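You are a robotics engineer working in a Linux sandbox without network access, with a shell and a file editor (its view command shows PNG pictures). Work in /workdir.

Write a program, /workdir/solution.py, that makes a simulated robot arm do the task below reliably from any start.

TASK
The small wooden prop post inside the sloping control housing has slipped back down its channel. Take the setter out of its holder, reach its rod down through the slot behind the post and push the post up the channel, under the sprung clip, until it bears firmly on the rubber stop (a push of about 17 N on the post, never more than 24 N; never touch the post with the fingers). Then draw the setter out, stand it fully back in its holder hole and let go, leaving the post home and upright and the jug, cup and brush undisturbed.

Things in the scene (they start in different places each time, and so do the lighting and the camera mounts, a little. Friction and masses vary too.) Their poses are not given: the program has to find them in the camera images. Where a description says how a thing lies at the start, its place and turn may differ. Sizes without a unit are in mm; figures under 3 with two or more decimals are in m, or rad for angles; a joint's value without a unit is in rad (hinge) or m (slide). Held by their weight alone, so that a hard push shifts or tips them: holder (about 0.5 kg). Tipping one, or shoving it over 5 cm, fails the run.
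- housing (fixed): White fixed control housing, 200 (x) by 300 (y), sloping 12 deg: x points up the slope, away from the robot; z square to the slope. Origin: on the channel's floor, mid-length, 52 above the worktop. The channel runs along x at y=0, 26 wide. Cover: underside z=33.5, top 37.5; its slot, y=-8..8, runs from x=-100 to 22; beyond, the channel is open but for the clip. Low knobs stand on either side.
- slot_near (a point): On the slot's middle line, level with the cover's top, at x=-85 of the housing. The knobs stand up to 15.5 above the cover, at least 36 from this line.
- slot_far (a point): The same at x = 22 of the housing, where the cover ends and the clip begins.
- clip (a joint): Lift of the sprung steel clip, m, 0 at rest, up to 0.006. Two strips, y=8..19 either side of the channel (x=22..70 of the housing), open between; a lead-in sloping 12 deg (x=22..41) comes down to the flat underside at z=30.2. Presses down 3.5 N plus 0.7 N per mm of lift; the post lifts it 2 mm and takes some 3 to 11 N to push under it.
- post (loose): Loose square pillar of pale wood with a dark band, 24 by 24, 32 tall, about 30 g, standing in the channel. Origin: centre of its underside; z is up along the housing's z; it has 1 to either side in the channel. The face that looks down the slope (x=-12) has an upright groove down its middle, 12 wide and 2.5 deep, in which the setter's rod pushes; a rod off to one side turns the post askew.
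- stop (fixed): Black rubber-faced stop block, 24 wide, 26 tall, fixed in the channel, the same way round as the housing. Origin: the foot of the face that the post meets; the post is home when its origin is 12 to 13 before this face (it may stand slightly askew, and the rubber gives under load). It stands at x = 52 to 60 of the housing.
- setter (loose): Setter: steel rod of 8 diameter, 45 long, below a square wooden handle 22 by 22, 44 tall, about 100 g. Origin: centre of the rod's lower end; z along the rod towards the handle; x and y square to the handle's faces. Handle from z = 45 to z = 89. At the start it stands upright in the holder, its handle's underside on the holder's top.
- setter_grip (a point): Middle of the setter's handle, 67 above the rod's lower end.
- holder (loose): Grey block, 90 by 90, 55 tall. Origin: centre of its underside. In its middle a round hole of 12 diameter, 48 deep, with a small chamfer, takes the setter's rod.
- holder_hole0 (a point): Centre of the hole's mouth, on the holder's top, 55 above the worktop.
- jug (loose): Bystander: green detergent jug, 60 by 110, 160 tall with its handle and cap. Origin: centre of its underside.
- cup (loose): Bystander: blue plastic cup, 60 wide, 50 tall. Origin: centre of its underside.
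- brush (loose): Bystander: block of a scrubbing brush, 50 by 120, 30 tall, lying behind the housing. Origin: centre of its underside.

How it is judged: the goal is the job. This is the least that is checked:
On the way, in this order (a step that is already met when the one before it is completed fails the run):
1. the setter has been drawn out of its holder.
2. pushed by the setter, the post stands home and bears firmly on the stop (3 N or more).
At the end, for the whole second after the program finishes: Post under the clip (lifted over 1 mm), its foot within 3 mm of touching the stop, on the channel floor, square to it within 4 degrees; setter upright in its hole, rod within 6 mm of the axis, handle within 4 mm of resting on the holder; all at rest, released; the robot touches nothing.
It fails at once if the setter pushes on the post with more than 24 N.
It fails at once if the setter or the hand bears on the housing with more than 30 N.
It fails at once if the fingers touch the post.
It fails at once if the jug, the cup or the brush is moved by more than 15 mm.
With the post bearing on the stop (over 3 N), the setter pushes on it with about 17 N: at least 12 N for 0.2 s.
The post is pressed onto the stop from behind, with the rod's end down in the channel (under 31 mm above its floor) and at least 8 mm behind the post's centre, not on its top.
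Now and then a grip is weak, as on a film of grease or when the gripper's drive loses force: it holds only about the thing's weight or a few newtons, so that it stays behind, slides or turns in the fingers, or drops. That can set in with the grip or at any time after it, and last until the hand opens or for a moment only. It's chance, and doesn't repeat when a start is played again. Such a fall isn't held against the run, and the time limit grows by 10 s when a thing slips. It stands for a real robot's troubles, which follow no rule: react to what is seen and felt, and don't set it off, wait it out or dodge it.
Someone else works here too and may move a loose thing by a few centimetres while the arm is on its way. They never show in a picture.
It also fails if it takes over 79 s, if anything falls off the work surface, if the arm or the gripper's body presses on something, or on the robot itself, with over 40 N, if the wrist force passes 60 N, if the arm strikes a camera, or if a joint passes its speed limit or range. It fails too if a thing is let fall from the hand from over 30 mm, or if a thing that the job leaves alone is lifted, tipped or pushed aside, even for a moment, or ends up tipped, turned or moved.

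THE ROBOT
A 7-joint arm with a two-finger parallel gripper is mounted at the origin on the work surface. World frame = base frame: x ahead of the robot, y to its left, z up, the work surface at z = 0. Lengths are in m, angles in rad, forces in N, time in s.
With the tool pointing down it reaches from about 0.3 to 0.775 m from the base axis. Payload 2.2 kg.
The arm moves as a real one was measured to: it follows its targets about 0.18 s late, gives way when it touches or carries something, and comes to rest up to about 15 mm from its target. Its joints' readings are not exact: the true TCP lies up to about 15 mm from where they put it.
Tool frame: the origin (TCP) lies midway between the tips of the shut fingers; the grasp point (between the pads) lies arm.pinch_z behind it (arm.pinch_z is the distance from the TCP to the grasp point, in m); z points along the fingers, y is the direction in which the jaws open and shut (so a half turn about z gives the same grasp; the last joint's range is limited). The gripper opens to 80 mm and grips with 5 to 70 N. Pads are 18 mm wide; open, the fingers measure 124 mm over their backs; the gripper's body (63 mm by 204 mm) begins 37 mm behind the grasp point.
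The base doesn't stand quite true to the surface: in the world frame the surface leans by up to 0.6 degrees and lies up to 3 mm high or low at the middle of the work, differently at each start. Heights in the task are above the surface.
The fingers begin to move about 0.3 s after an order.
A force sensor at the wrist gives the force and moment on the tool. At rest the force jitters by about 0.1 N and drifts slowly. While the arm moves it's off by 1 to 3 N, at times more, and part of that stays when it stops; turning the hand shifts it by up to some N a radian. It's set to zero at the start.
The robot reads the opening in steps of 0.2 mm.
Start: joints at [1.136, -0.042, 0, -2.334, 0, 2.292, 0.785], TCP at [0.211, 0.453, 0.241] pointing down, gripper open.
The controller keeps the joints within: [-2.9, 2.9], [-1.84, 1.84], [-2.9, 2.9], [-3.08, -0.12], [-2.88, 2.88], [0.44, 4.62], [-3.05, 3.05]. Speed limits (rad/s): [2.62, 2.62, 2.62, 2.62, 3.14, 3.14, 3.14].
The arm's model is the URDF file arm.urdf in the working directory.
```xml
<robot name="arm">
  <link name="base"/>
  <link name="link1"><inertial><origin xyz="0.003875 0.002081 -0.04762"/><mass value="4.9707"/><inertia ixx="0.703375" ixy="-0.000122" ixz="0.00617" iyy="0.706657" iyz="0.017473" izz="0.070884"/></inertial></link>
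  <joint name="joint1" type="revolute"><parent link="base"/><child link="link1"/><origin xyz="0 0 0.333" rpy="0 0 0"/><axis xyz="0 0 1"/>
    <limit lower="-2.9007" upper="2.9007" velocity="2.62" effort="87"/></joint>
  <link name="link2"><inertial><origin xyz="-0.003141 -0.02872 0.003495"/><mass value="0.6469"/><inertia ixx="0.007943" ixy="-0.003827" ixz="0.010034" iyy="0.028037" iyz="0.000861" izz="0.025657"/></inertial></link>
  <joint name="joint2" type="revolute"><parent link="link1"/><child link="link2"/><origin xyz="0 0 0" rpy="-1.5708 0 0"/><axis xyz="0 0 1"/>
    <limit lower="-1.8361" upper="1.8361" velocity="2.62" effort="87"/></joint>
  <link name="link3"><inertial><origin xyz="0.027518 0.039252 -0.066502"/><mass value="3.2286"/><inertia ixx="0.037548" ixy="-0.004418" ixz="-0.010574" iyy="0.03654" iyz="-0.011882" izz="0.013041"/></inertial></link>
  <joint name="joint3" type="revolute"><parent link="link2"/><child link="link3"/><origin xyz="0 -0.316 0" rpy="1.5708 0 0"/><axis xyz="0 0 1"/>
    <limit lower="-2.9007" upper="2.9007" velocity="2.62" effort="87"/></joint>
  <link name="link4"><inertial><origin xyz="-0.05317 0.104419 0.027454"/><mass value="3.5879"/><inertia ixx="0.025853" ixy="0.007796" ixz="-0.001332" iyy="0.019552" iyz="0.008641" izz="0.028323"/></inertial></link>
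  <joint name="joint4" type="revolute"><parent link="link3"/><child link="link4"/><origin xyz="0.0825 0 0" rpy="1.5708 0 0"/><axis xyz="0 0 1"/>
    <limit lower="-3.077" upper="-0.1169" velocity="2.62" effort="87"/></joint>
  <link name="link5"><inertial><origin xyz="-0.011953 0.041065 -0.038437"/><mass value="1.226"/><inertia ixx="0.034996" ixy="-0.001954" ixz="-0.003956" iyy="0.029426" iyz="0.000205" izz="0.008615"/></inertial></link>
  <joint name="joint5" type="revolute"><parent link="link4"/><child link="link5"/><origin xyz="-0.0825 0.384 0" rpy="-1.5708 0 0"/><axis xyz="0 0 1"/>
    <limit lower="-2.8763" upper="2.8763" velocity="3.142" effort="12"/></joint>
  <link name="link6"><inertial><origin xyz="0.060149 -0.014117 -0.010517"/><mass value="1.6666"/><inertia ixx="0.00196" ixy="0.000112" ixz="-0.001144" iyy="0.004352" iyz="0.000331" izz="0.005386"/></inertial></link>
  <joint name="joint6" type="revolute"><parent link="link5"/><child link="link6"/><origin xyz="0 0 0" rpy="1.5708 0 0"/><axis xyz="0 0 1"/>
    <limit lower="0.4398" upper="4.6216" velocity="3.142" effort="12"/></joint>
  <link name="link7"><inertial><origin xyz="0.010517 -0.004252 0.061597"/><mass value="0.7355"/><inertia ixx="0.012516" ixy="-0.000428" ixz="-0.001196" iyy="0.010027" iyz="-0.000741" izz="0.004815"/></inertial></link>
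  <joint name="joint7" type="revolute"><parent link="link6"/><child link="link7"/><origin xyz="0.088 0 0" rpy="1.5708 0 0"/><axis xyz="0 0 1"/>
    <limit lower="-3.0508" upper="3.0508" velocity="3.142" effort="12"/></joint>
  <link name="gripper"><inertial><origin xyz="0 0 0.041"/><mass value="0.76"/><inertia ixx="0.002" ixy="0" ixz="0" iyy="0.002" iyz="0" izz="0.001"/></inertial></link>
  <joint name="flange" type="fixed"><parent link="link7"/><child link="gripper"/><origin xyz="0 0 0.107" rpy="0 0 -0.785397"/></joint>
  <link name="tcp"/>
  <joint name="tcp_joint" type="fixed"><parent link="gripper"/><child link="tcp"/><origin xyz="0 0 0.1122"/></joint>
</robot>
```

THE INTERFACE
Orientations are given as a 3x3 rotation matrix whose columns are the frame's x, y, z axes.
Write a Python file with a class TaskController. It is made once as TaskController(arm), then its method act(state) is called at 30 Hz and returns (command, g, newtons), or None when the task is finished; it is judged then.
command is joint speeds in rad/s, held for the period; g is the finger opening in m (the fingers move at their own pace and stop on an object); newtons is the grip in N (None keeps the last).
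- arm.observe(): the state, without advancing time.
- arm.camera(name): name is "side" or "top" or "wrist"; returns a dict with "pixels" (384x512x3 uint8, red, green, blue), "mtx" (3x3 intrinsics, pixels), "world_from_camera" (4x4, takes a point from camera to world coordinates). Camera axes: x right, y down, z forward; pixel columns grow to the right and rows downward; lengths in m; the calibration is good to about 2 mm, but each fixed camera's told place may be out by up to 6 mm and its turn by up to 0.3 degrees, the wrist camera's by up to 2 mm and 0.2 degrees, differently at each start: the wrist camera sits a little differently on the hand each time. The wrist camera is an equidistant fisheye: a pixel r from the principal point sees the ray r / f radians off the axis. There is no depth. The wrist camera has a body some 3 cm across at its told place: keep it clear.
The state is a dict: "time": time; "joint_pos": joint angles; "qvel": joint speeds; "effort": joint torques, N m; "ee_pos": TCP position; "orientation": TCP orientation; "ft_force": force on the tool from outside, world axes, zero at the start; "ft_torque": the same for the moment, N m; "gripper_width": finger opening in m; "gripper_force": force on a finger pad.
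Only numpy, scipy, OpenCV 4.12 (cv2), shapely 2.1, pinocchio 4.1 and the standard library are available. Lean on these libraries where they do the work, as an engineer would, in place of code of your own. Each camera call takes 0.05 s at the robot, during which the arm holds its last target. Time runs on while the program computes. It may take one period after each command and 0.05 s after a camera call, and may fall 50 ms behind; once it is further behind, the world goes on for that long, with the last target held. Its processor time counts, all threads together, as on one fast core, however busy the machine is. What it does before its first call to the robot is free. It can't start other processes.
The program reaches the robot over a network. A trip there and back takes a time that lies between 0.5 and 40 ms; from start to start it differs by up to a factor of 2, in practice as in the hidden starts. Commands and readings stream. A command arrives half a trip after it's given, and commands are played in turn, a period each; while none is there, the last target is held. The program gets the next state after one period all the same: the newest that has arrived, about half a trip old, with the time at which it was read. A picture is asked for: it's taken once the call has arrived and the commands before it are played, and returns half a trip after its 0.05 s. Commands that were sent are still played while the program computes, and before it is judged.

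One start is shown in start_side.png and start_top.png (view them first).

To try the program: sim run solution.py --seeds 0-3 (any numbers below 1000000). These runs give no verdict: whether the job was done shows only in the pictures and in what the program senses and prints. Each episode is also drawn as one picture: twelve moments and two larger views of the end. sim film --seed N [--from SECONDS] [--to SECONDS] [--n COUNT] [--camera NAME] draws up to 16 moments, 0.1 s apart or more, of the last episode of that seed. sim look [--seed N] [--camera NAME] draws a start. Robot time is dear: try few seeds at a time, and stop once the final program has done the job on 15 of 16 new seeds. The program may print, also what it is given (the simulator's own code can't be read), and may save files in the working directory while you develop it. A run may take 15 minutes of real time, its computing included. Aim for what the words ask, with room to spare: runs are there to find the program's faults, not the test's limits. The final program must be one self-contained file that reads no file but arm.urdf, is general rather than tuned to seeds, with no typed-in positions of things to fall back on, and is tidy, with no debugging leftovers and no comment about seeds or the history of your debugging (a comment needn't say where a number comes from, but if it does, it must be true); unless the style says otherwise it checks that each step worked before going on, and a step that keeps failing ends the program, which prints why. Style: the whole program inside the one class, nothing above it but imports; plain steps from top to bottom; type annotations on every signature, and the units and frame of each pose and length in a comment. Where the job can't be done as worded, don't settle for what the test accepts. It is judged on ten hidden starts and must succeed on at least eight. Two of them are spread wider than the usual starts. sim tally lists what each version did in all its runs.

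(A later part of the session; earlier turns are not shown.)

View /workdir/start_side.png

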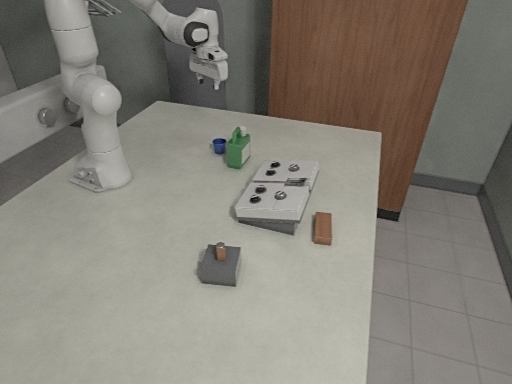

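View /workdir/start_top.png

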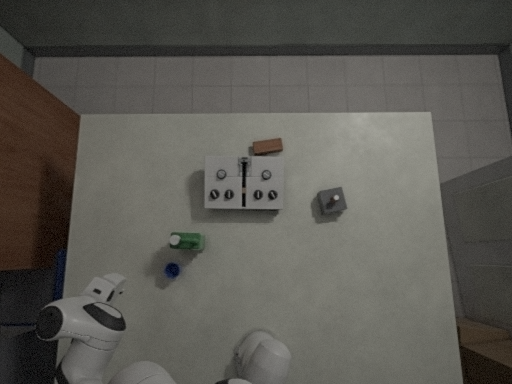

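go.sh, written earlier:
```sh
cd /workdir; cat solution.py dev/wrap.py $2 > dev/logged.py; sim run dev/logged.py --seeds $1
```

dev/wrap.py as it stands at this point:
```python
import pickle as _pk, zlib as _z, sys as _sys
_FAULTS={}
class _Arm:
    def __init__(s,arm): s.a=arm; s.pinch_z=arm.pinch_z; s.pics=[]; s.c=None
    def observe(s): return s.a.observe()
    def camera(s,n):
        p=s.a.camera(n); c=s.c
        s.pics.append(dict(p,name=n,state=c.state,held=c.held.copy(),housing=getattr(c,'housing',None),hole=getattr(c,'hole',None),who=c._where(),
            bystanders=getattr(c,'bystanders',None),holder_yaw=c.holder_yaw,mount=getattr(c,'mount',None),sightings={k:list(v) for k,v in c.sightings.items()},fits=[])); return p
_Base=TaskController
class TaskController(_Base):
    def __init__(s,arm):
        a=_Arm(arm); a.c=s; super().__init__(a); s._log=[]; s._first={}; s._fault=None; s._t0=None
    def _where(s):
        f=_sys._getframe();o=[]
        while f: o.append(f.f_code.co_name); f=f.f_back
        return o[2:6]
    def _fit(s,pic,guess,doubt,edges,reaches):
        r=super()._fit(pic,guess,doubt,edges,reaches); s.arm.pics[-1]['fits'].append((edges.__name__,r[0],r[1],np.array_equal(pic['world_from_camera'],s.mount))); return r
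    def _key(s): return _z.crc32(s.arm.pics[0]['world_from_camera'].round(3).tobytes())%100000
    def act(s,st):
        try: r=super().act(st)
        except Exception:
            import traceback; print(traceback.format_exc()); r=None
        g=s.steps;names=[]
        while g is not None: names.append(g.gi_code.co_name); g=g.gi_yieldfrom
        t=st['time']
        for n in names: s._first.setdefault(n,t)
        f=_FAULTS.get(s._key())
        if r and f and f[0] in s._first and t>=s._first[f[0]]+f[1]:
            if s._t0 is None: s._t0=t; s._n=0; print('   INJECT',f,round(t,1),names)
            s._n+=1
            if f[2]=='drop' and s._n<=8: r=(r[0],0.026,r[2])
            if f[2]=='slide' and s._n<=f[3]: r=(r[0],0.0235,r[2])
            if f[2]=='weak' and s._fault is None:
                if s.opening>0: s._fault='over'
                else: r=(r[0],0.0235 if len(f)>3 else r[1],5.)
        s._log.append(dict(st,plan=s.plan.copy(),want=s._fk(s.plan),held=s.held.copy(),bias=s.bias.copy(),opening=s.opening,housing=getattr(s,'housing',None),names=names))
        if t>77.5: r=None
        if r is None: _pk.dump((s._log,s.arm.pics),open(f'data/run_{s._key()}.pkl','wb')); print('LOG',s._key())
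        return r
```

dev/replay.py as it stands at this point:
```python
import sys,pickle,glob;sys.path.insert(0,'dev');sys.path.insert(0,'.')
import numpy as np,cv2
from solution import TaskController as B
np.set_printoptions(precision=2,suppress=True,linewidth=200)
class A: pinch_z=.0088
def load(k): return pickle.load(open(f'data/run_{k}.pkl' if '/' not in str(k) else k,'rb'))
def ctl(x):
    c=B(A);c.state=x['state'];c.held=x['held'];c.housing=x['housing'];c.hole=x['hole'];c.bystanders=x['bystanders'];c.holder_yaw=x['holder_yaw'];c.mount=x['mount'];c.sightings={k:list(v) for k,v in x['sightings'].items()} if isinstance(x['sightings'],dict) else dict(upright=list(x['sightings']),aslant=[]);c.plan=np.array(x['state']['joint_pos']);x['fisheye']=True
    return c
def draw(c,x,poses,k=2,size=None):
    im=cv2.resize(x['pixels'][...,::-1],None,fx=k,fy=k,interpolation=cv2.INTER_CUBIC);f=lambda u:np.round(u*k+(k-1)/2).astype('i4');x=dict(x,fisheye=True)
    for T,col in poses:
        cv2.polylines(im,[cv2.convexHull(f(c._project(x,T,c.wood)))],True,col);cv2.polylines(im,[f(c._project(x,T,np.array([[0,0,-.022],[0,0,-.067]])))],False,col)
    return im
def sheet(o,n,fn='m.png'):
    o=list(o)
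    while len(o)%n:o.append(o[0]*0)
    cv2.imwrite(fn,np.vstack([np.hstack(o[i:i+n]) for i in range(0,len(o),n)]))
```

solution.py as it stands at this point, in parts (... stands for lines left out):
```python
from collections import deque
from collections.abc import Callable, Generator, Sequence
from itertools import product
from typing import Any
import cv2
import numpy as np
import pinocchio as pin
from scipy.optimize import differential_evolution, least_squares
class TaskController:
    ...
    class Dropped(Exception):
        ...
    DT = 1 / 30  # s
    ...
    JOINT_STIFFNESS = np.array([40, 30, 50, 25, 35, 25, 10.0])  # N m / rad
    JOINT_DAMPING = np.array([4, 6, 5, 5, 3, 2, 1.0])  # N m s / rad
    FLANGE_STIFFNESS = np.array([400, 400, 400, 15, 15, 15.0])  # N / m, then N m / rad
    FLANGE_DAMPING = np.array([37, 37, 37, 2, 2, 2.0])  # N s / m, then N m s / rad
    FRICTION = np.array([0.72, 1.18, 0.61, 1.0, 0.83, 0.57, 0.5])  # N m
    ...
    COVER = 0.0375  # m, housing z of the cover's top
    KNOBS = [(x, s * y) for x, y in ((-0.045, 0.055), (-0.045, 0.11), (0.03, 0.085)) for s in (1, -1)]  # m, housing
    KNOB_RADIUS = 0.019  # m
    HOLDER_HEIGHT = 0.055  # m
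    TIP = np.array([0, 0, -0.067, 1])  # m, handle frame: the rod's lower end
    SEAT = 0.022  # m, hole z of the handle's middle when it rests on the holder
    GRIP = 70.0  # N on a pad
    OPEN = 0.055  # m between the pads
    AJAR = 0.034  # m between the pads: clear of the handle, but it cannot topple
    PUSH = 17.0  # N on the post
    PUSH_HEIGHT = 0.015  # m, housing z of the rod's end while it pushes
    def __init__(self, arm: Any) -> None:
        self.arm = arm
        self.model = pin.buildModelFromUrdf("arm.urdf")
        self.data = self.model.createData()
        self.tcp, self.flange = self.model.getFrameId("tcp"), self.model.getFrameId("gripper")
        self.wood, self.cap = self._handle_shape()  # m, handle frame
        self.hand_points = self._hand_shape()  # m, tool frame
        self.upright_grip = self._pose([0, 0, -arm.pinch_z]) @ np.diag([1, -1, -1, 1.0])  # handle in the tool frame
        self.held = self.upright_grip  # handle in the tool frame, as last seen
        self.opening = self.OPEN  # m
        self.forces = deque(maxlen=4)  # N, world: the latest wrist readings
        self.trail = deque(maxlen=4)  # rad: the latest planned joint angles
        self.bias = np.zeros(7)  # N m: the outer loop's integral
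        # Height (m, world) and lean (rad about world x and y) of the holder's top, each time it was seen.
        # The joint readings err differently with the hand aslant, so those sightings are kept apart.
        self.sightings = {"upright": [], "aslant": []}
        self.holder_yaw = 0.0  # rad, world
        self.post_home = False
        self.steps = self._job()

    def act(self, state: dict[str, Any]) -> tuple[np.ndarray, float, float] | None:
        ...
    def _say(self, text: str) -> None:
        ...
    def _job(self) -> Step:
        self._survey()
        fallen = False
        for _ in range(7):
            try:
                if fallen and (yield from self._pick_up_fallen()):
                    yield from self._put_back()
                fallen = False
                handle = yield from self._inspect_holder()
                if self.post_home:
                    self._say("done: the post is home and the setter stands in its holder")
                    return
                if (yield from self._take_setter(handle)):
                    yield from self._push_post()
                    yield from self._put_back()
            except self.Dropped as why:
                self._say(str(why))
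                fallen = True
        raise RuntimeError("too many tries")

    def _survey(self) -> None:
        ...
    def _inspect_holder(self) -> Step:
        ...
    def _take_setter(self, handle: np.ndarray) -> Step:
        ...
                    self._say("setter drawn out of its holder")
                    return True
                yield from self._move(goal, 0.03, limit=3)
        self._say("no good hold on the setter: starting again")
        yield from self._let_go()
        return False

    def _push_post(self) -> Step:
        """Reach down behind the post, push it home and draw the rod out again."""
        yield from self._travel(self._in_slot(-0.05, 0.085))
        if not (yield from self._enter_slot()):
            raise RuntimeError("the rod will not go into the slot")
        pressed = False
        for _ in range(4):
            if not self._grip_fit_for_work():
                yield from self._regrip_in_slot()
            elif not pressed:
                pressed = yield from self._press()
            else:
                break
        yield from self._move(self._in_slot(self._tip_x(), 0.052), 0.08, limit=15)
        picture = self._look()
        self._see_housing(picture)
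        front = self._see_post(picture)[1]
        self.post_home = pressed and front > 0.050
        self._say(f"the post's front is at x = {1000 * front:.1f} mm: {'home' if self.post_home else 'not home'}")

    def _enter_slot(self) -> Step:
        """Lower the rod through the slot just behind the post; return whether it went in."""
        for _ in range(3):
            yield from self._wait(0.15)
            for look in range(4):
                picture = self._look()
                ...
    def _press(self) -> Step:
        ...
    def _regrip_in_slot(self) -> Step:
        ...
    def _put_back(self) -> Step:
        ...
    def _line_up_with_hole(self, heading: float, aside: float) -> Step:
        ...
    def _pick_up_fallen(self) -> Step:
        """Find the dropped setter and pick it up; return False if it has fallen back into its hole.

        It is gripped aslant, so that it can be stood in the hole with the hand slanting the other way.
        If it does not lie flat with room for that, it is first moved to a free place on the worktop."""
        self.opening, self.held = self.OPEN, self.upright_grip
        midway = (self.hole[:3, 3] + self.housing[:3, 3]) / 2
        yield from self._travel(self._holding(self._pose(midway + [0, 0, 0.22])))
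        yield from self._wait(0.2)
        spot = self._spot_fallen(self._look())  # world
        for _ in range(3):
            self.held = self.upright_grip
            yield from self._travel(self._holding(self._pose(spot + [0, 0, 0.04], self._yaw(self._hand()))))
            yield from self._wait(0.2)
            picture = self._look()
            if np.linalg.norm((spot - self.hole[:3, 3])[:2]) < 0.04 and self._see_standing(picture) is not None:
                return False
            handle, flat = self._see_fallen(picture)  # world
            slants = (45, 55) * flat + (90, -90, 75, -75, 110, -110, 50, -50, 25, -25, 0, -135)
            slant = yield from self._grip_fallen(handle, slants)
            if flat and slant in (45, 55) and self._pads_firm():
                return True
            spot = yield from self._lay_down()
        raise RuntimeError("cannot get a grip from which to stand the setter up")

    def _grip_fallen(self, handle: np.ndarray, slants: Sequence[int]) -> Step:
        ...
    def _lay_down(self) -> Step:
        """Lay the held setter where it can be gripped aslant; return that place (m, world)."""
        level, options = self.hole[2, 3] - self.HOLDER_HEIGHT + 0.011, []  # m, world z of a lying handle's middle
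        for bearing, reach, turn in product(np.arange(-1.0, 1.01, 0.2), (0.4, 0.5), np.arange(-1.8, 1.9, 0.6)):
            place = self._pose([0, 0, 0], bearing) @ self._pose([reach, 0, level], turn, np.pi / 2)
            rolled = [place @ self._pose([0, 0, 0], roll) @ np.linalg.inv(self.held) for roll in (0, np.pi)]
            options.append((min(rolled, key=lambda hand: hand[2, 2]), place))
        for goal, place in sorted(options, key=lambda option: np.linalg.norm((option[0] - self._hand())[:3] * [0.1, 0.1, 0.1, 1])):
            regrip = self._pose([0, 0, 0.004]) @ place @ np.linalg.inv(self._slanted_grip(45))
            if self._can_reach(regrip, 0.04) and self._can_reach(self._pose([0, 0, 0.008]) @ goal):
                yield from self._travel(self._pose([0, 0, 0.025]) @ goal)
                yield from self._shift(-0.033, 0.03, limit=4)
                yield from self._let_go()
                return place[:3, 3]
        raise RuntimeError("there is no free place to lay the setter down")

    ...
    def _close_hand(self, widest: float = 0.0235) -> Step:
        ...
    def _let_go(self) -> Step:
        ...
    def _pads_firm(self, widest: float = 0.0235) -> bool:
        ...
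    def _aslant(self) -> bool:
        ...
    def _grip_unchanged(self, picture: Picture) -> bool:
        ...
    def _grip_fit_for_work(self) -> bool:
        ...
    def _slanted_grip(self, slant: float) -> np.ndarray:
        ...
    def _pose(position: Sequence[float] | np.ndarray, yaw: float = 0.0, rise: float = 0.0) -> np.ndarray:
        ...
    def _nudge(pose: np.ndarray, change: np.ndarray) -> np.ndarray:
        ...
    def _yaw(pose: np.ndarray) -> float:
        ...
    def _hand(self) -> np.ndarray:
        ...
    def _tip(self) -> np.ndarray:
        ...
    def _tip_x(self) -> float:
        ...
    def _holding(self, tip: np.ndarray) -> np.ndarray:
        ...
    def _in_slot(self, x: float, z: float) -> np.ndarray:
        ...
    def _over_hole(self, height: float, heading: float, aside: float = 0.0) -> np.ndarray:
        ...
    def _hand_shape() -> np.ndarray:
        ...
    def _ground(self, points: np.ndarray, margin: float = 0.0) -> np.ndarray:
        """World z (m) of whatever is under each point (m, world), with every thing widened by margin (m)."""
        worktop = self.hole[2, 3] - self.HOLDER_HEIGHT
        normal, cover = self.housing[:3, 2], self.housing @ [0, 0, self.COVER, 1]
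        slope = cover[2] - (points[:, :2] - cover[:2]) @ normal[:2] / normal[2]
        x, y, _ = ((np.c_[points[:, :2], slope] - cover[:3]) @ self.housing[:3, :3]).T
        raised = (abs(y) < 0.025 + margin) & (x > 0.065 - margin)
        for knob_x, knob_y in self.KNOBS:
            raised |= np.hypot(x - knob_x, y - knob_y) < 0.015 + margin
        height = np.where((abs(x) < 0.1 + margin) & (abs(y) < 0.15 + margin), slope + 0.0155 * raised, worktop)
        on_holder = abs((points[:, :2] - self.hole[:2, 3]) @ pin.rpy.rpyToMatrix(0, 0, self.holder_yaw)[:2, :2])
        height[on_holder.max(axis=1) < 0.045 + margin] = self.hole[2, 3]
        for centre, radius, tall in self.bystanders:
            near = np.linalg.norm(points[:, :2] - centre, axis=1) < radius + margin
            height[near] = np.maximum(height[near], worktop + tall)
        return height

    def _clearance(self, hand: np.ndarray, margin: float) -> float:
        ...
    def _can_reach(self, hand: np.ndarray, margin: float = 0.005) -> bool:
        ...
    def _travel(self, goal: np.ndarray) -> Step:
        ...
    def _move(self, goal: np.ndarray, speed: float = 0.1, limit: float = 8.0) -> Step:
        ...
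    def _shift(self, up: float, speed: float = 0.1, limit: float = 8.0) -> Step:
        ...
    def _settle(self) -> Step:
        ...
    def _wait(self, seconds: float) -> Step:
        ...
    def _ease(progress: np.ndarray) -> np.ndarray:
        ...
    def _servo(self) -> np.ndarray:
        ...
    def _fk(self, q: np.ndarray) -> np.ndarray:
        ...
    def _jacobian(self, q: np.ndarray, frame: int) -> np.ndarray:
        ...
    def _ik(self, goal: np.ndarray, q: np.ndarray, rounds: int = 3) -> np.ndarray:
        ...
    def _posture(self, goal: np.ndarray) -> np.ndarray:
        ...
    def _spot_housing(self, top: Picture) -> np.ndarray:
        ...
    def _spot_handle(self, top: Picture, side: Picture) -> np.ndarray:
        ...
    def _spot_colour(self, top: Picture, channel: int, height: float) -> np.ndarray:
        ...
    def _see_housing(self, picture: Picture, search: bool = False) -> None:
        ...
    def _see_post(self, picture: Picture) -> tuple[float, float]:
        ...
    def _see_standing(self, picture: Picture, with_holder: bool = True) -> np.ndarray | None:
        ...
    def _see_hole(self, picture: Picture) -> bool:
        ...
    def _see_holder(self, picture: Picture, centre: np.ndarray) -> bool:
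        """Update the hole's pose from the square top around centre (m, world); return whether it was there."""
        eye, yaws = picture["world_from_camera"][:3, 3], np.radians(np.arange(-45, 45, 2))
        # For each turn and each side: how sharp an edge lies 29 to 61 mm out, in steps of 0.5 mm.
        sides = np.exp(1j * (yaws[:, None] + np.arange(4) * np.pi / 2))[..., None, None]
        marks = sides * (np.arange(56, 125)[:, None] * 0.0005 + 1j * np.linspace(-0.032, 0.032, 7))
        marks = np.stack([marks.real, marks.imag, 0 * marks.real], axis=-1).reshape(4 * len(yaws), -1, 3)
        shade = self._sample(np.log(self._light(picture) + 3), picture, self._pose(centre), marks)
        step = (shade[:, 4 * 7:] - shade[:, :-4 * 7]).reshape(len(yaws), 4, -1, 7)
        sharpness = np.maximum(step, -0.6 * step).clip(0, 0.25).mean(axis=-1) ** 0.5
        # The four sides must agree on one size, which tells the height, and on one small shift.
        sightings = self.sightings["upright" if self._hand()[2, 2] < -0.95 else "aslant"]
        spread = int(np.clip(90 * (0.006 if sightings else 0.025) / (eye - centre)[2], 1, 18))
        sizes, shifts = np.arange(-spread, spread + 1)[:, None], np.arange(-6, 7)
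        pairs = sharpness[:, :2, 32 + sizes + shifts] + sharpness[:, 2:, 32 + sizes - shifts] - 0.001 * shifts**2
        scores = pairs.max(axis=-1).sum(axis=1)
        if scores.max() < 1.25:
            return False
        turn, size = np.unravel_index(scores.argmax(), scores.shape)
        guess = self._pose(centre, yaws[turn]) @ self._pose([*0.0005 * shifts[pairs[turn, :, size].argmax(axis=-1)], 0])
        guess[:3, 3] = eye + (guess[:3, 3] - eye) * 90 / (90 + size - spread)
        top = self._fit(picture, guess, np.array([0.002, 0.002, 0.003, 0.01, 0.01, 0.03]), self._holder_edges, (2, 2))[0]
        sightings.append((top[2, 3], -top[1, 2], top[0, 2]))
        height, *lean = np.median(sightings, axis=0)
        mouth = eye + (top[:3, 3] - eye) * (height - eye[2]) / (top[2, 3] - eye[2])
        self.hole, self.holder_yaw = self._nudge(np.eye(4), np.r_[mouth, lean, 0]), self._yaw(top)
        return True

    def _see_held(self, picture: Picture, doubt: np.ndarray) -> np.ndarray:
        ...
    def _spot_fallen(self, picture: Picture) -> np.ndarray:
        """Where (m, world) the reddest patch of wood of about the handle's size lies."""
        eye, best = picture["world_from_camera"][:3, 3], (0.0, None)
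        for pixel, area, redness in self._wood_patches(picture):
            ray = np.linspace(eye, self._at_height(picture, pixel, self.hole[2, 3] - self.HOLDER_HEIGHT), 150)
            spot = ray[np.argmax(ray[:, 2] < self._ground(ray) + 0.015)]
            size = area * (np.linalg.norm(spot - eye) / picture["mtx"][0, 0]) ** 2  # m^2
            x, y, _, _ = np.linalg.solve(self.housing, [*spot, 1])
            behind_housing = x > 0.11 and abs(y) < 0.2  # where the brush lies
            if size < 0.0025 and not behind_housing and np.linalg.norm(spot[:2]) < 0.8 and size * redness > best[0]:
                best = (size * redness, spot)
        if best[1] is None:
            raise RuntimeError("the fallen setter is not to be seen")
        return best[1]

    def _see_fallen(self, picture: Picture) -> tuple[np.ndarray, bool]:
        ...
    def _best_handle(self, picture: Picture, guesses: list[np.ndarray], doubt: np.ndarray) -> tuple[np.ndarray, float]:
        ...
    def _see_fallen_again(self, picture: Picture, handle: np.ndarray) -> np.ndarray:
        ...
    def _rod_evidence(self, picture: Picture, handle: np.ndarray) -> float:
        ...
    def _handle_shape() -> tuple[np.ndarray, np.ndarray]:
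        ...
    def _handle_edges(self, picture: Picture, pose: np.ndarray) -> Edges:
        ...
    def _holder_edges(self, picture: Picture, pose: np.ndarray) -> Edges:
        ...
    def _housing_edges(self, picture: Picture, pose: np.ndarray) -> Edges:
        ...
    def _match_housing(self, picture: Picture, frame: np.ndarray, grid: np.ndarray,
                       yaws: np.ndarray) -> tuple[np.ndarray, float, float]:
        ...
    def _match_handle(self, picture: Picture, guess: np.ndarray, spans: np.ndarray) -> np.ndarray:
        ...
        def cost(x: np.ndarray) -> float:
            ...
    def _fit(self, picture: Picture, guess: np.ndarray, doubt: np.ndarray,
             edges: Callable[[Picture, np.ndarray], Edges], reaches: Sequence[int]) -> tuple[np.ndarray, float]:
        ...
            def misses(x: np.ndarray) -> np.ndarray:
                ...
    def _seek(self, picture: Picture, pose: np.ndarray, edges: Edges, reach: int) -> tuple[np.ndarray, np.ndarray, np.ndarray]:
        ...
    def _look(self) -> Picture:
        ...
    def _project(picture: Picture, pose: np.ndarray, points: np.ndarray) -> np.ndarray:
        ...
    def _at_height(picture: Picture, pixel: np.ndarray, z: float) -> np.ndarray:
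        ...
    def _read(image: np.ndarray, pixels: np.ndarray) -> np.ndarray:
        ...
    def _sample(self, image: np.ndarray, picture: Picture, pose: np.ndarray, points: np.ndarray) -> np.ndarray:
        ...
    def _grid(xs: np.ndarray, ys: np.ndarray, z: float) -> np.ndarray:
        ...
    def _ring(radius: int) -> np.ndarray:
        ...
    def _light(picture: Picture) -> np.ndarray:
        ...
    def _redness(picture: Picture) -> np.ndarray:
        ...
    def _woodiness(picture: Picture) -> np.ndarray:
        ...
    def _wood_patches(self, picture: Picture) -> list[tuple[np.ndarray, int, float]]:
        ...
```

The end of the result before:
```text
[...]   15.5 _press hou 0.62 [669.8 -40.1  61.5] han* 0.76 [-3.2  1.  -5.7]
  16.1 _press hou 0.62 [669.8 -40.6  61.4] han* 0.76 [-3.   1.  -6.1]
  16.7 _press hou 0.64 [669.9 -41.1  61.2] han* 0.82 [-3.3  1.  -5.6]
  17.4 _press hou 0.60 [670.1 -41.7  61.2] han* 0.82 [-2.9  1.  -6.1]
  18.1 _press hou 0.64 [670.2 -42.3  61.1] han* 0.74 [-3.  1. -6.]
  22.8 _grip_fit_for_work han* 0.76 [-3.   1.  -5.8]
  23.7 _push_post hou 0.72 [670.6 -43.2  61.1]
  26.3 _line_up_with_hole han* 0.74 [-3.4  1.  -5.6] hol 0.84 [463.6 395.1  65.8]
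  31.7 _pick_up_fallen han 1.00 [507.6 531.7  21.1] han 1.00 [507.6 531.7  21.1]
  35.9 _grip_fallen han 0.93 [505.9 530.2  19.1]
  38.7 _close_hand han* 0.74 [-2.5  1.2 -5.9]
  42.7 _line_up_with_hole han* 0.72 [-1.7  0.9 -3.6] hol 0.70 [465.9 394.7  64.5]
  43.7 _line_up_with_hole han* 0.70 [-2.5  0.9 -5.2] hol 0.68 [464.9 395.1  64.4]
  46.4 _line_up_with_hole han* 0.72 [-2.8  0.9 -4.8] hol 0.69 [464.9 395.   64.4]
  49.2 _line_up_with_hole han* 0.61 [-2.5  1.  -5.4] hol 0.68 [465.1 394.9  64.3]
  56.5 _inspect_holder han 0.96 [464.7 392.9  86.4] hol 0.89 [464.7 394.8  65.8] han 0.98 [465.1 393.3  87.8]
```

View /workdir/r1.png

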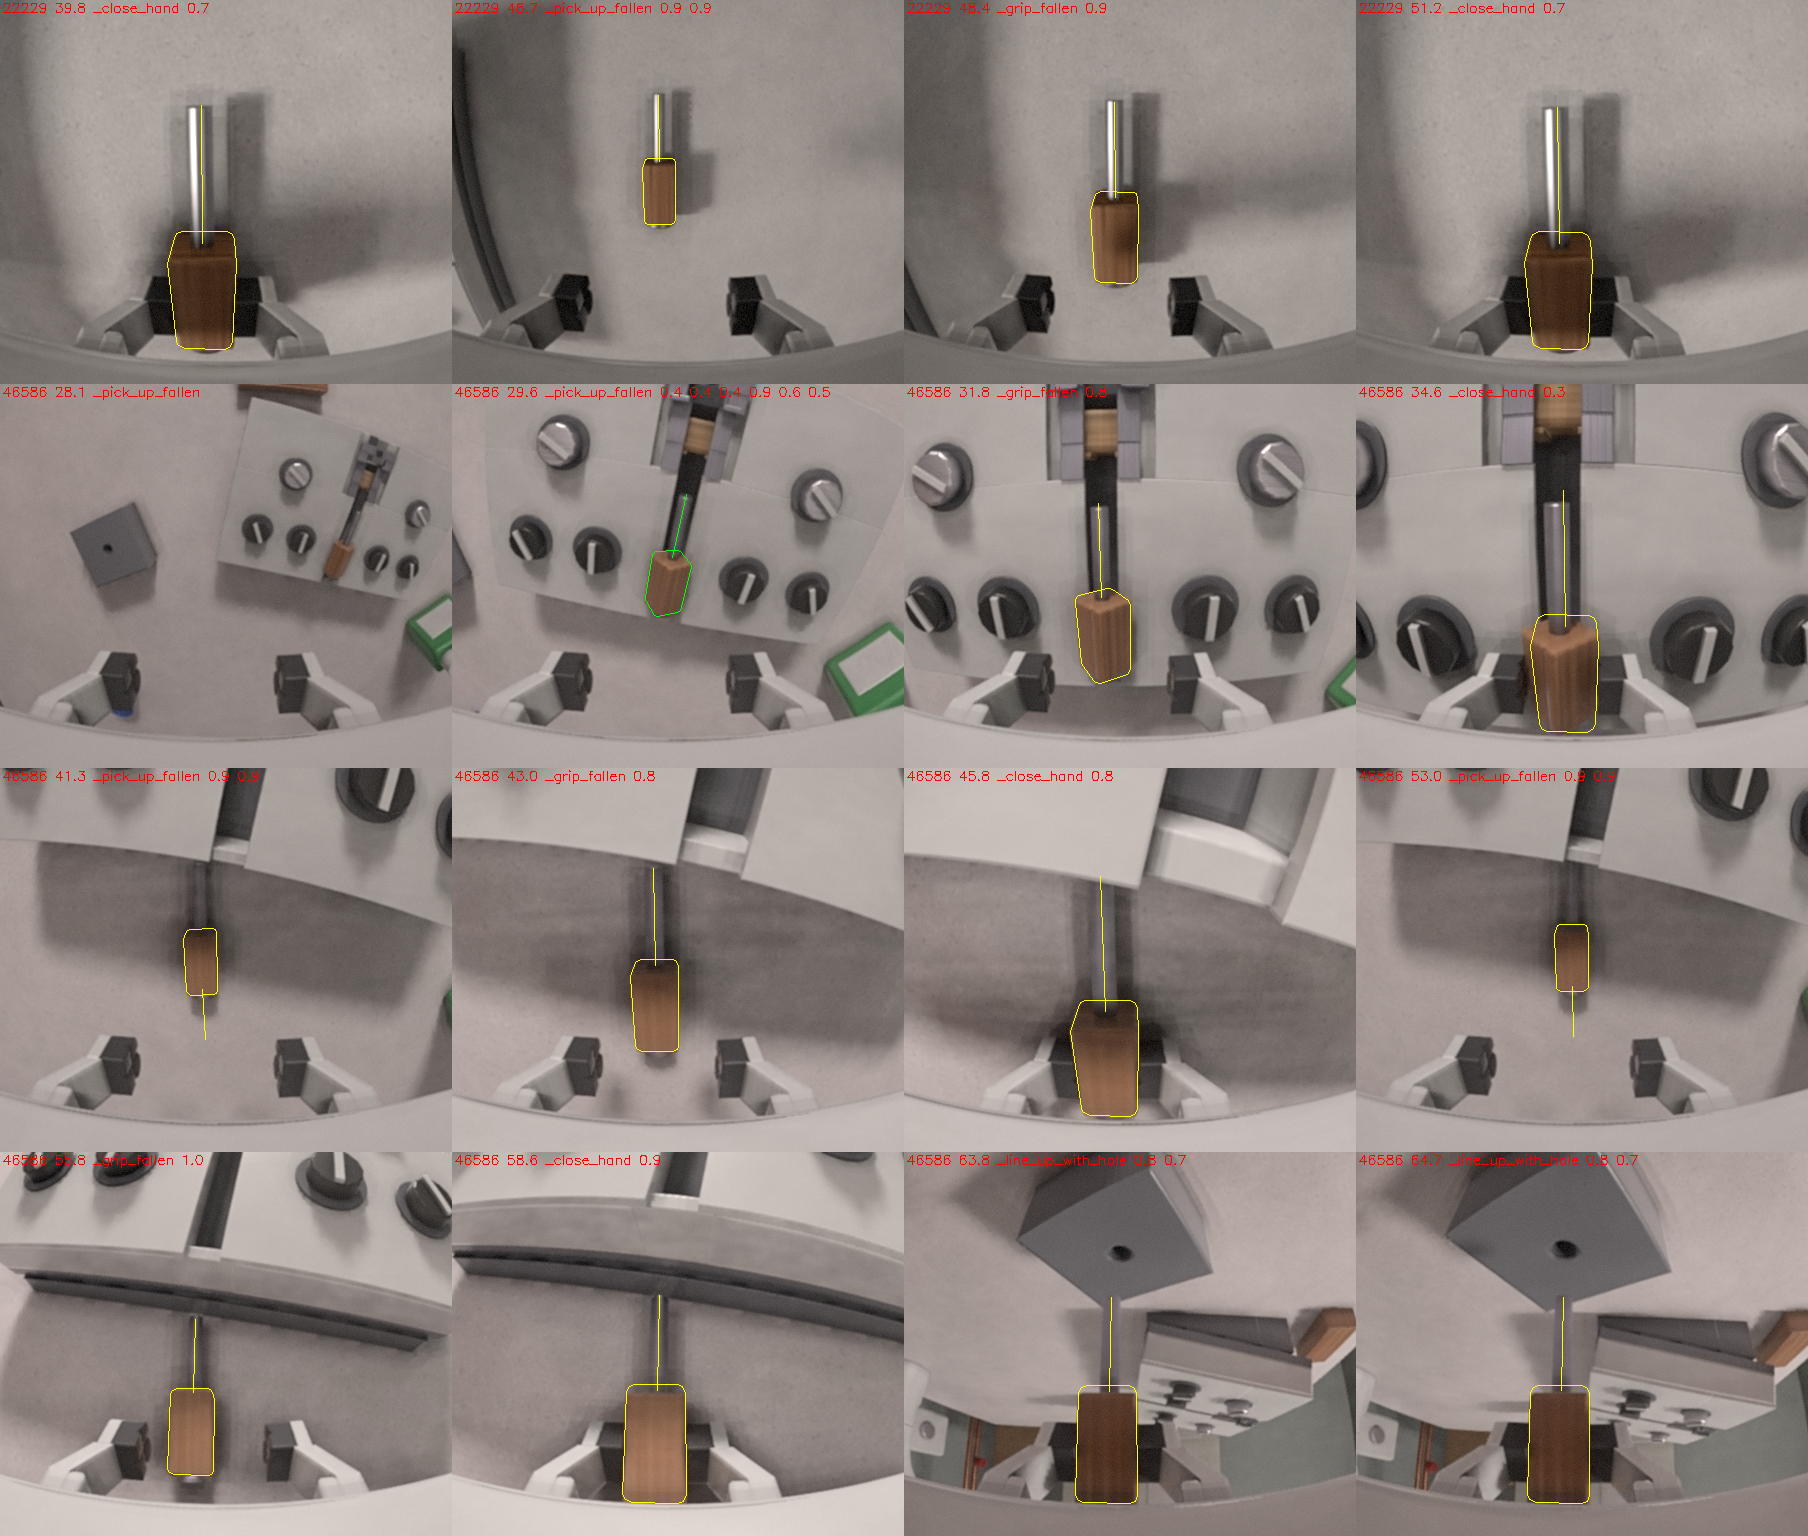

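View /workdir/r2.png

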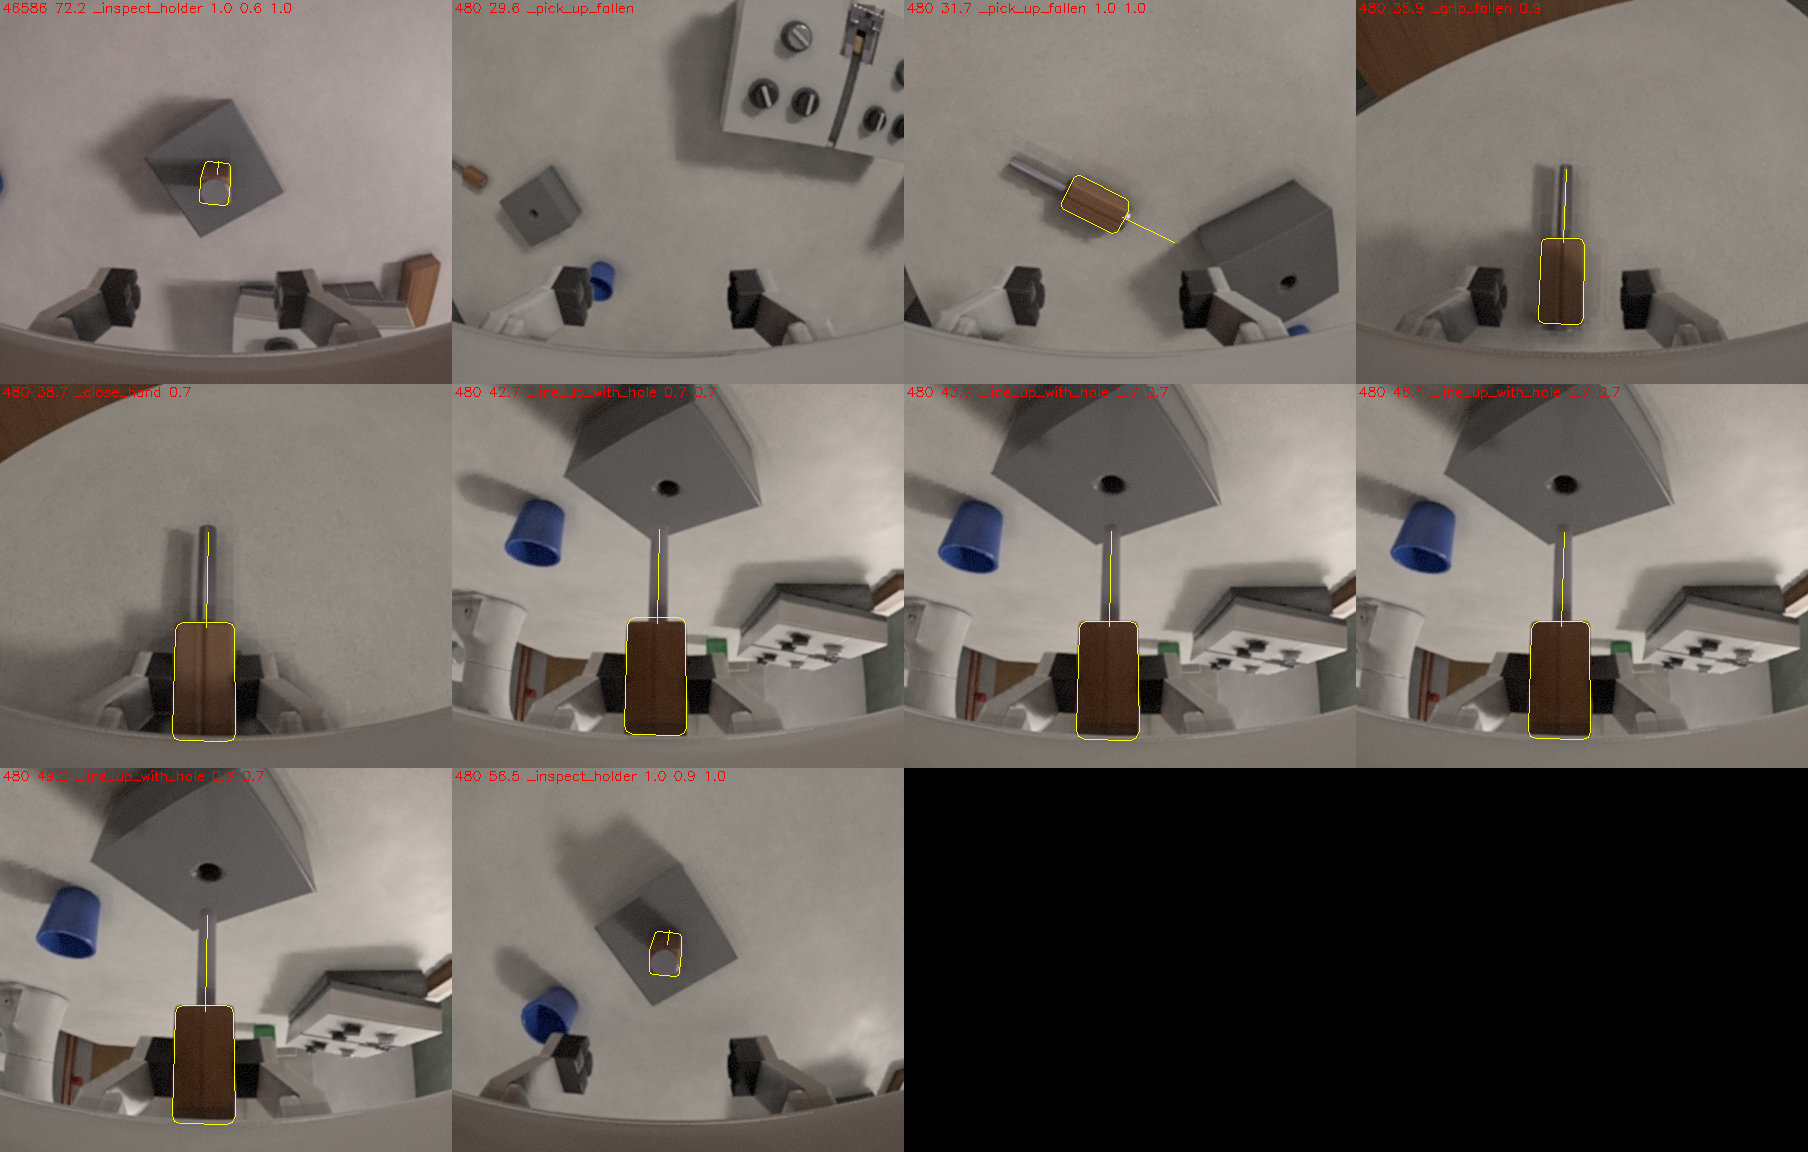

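```bash
cd /workdir && python3 - <<'E'
s=open('solution.py').read()
def rep(a,b):
    global s
    assert s.count(a)==1,(s.count(a),a)
    s=s.replace(a,b)
rep('''        self.holder_yaw = 0.0  # rad, world
''','''        self.holder_yaw = 0.0  # rad, world
        self.worktop = 0.0  # m, world z of the worktop under the thing last seen on it
''')
rep('''            handle, flat = self._see_fallen(picture)  # world
''','''            handle, flat = self._see_fallen(picture)  # world
            if flat:
                self.worktop = handle[2, 3] - 0.011
''')
rep('''        level, options = self.hole[2, 3] - self.HOLDER_HEIGHT + 0.011, []  # m, world z of a lying handle's middle
        for bearing, reach, turn in product(np.arange(-1.0, 1.01, 0.2), (0.4, 0.5), np.arange(-1.8, 1.9, 0.6)):
            place = self._pose([0, 0, 0], bearing) @ self._pose([reach, 0, level], turn, np.pi / 2)
            rolled = [place @ self._pose([0, 0, 0], roll) @ np.linalg.inv(self.held) for roll in (0, np.pi)]
            options.append((min(rolled, key=lambda hand: hand[2, 2]), place))
        for goal, place in sorted(options, key=lambda option: np.linalg.norm((option[0] - self._hand())[:3] * [0.1, 0.1, 0.1, 1])):
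''','''        options, here = [], self._hand()  # options: the tool's and the handle's pose (world) at each place
        for bearing, reach, turn in product(np.arange(-1.0, 1.01, 0.2), (0.4, 0.5), np.arange(-1.8, 1.9, 0.6)):
            place = self._pose([0, 0, 0], bearing) @ self._pose([reach, 0, self.worktop + 0.011], turn, np.pi / 2)
            rolled = [place @ self._pose([0, 0, 0], roll) @ np.linalg.inv(self.held) for roll in (0, np.pi)]
            if self._ground((place @ self.TIP)[None, :3], 0.025)[0] < place[2, 3]:
                options.append((min(rolled, key=lambda hand: hand[2, 2]), place))
        options.sort(key=lambda option: np.linalg.norm((option[0] - here)[:3] * [0.1, 0.1, 0.1, 1]))
        for goal, place in options:
''')
rep('''        worktop = self.hole[2, 3] - self.HOLDER_HEIGHT
        normal,''','''        normal,''')
rep('slope + 0.0155 * raised, worktop)','slope + 0.0155 * raised, self.worktop)')
rep('np.maximum(height[near], worktop + tall)','np.maximum(height[near], self.worktop + tall)')
rep('''self._nudge(np.eye(4), np.r_[mouth, lean, 0]), self._yaw(top)
''','''self._nudge(np.eye(4), np.r_[mouth, lean, 0]), self._yaw(top)
        self.worktop = height - self.HOLDER_HEIGHT
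''')
rep('self._at_height(picture, pixel, self.hole[2, 3] - self.HOLDER_HEIGHT), 150)','self._at_height(picture, pixel, self.worktop), 150)')
open('solution.py','w').write(s)
E
sed -i 's/holder_yaw=c.holder_yaw,/holder_yaw=c.holder_yaw,worktop=c.worktop,/' dev/wrap.py
sed -i "s/c.holder_yaw=x\['holder_yaw'\];/c.holder_yaw=x['holder_yaw'];c.worktop=x.get('worktop',0.0 if x['hole'] is None else x['hole'][2,3]-.055);/" dev/replay.py
cat > dev/f2.py <<'E'
_FAULTS.update({15544:('_push_post',1.2,'drop'),22229:('_enter_slot',0.1,'drop'),14815:('_press',3.0,'weak'),38260:('_put_back',0.8,'slide',3)})
E
bash dev/go.sh 1,2,3,6 dev/f2.py
```

```text
seed 1: ran (72.19 s, 0.23 s of it while the program computed)
  peaks (forces smoothed over 0.04 s; joint_speed as a share of its limit): {'wrist_N': 17.11, 'joint_speed': 0.54}
  printed:
     10.7 s  setter drawn out of its holder
       INJECT ('_push_post', 1.2, 'drop') 11.9 ['_job', '_push_post', '_travel']
     13.2 s  the fingers are empty
     17.1 s  picking the setter up at 45 degrees to its rod
     35.2 s  rod 45.3 mm down the hole: letting go
     44.6 s  setter drawn out of its holder
     57.5 s  push ended at x = 32.8 mm with 16.9 N
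     59.3 s  the post's front is at x = 55.0 mm: home
     67.6 s  rod 47.2 mm down the hole: letting go
     70.7 s  done: the post is home and the setter stands in its holder
    LOG 15544
seed 2: ran (78.82 s)
  peaks (forces smoothed over 0.04 s; joint_speed as a share of its limit): {'wrist_N': 17.95, 'joint_speed': 0.57}
  printed:
      7.3 s  poor grip (3 N at 22 mm): opening
     10.5 s  setter drawn out of its holder
       INJECT ('_enter_slot', 0.1, 'drop') 12.4 ['_job', '_push_post', '_enter_slot', '_wait']
     13.5 s  the fingers are empty
     18.1 s  picking the setter up at 110 degrees to its rod
     31.9 s  picking the setter up at 45 degrees to its rod
     51.6 s  rod 43.8 mm down the hole: letting go
     60.4 s  setter drawn out of its holder
     73.3 s  push ended at x = 33.7 mm with 17.1 N
     75.2 s  the post's front is at x = 58.0 mm: home
    LOG 22229
seed 3: ran (43.36 s, 0.09 s of it while the program computed)
  peaks (forces smoothed over 0.04 s; joint_speed as a share of its limit): {'wrist_N': 17.77, 'joint_speed': 0.43}
  printed:
     10.7 s  setter drawn out of its holder
       INJECT ('_press', 3.0, 'weak') 18.9 ['_job', '_push_post', '_press']
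     18.9 s  push ended at x = 4.1 mm with 0.0 N
     19.8 s  the grip is weak or has slipped: gripping again in the slot
     29.3 s  push ended at x = 30.1 mm with 16.9 N
     31.1 s  the post's front is at x = 54.0 mm: home
     38.8 s  rod 45.8 mm down the hole: letting go
     41.9 s  done: the post is home and the setter stands in its holder
    LOG 14815
seed 6: ran (65.76 s)
  peaks (forces smoothed over 0.04 s; joint_speed as a share of its limit): {'wrist_N': 17.55, 'joint_speed': 0.57}
  printed:
      8.3 s  setter drawn out of its holder
     21.1 s  push ended at x = 37.2 mm with 16.8 N
     22.9 s  the post's front is at x = 61.0 mm: home
       INJECT ('_put_back', 0.8, 'slide', 3) 23.8 ['_job', '_put_back', '_travel']
     25.2 s  the fingers are empty
     29.0 s  picking the setter up at 90 degrees to its rod
     41.4 s  picking the setter up at 45 degrees to its rod
     61.1 s  rod 44.9 mm down the hole: letting go
     64.4 s  done: the post is home and the setter stands in its holder
    LOG 38260
seed 1 drawn, picture: /workdir/pics/film_57_1.png
seed 2 drawn, picture: /workdir/pics/film_57_2.png
seed 3 drawn, picture: /workdir/pics/film_57_3.png
seed 6 drawn, picture: /workdir/pics/film_57_6.png
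4 run
```

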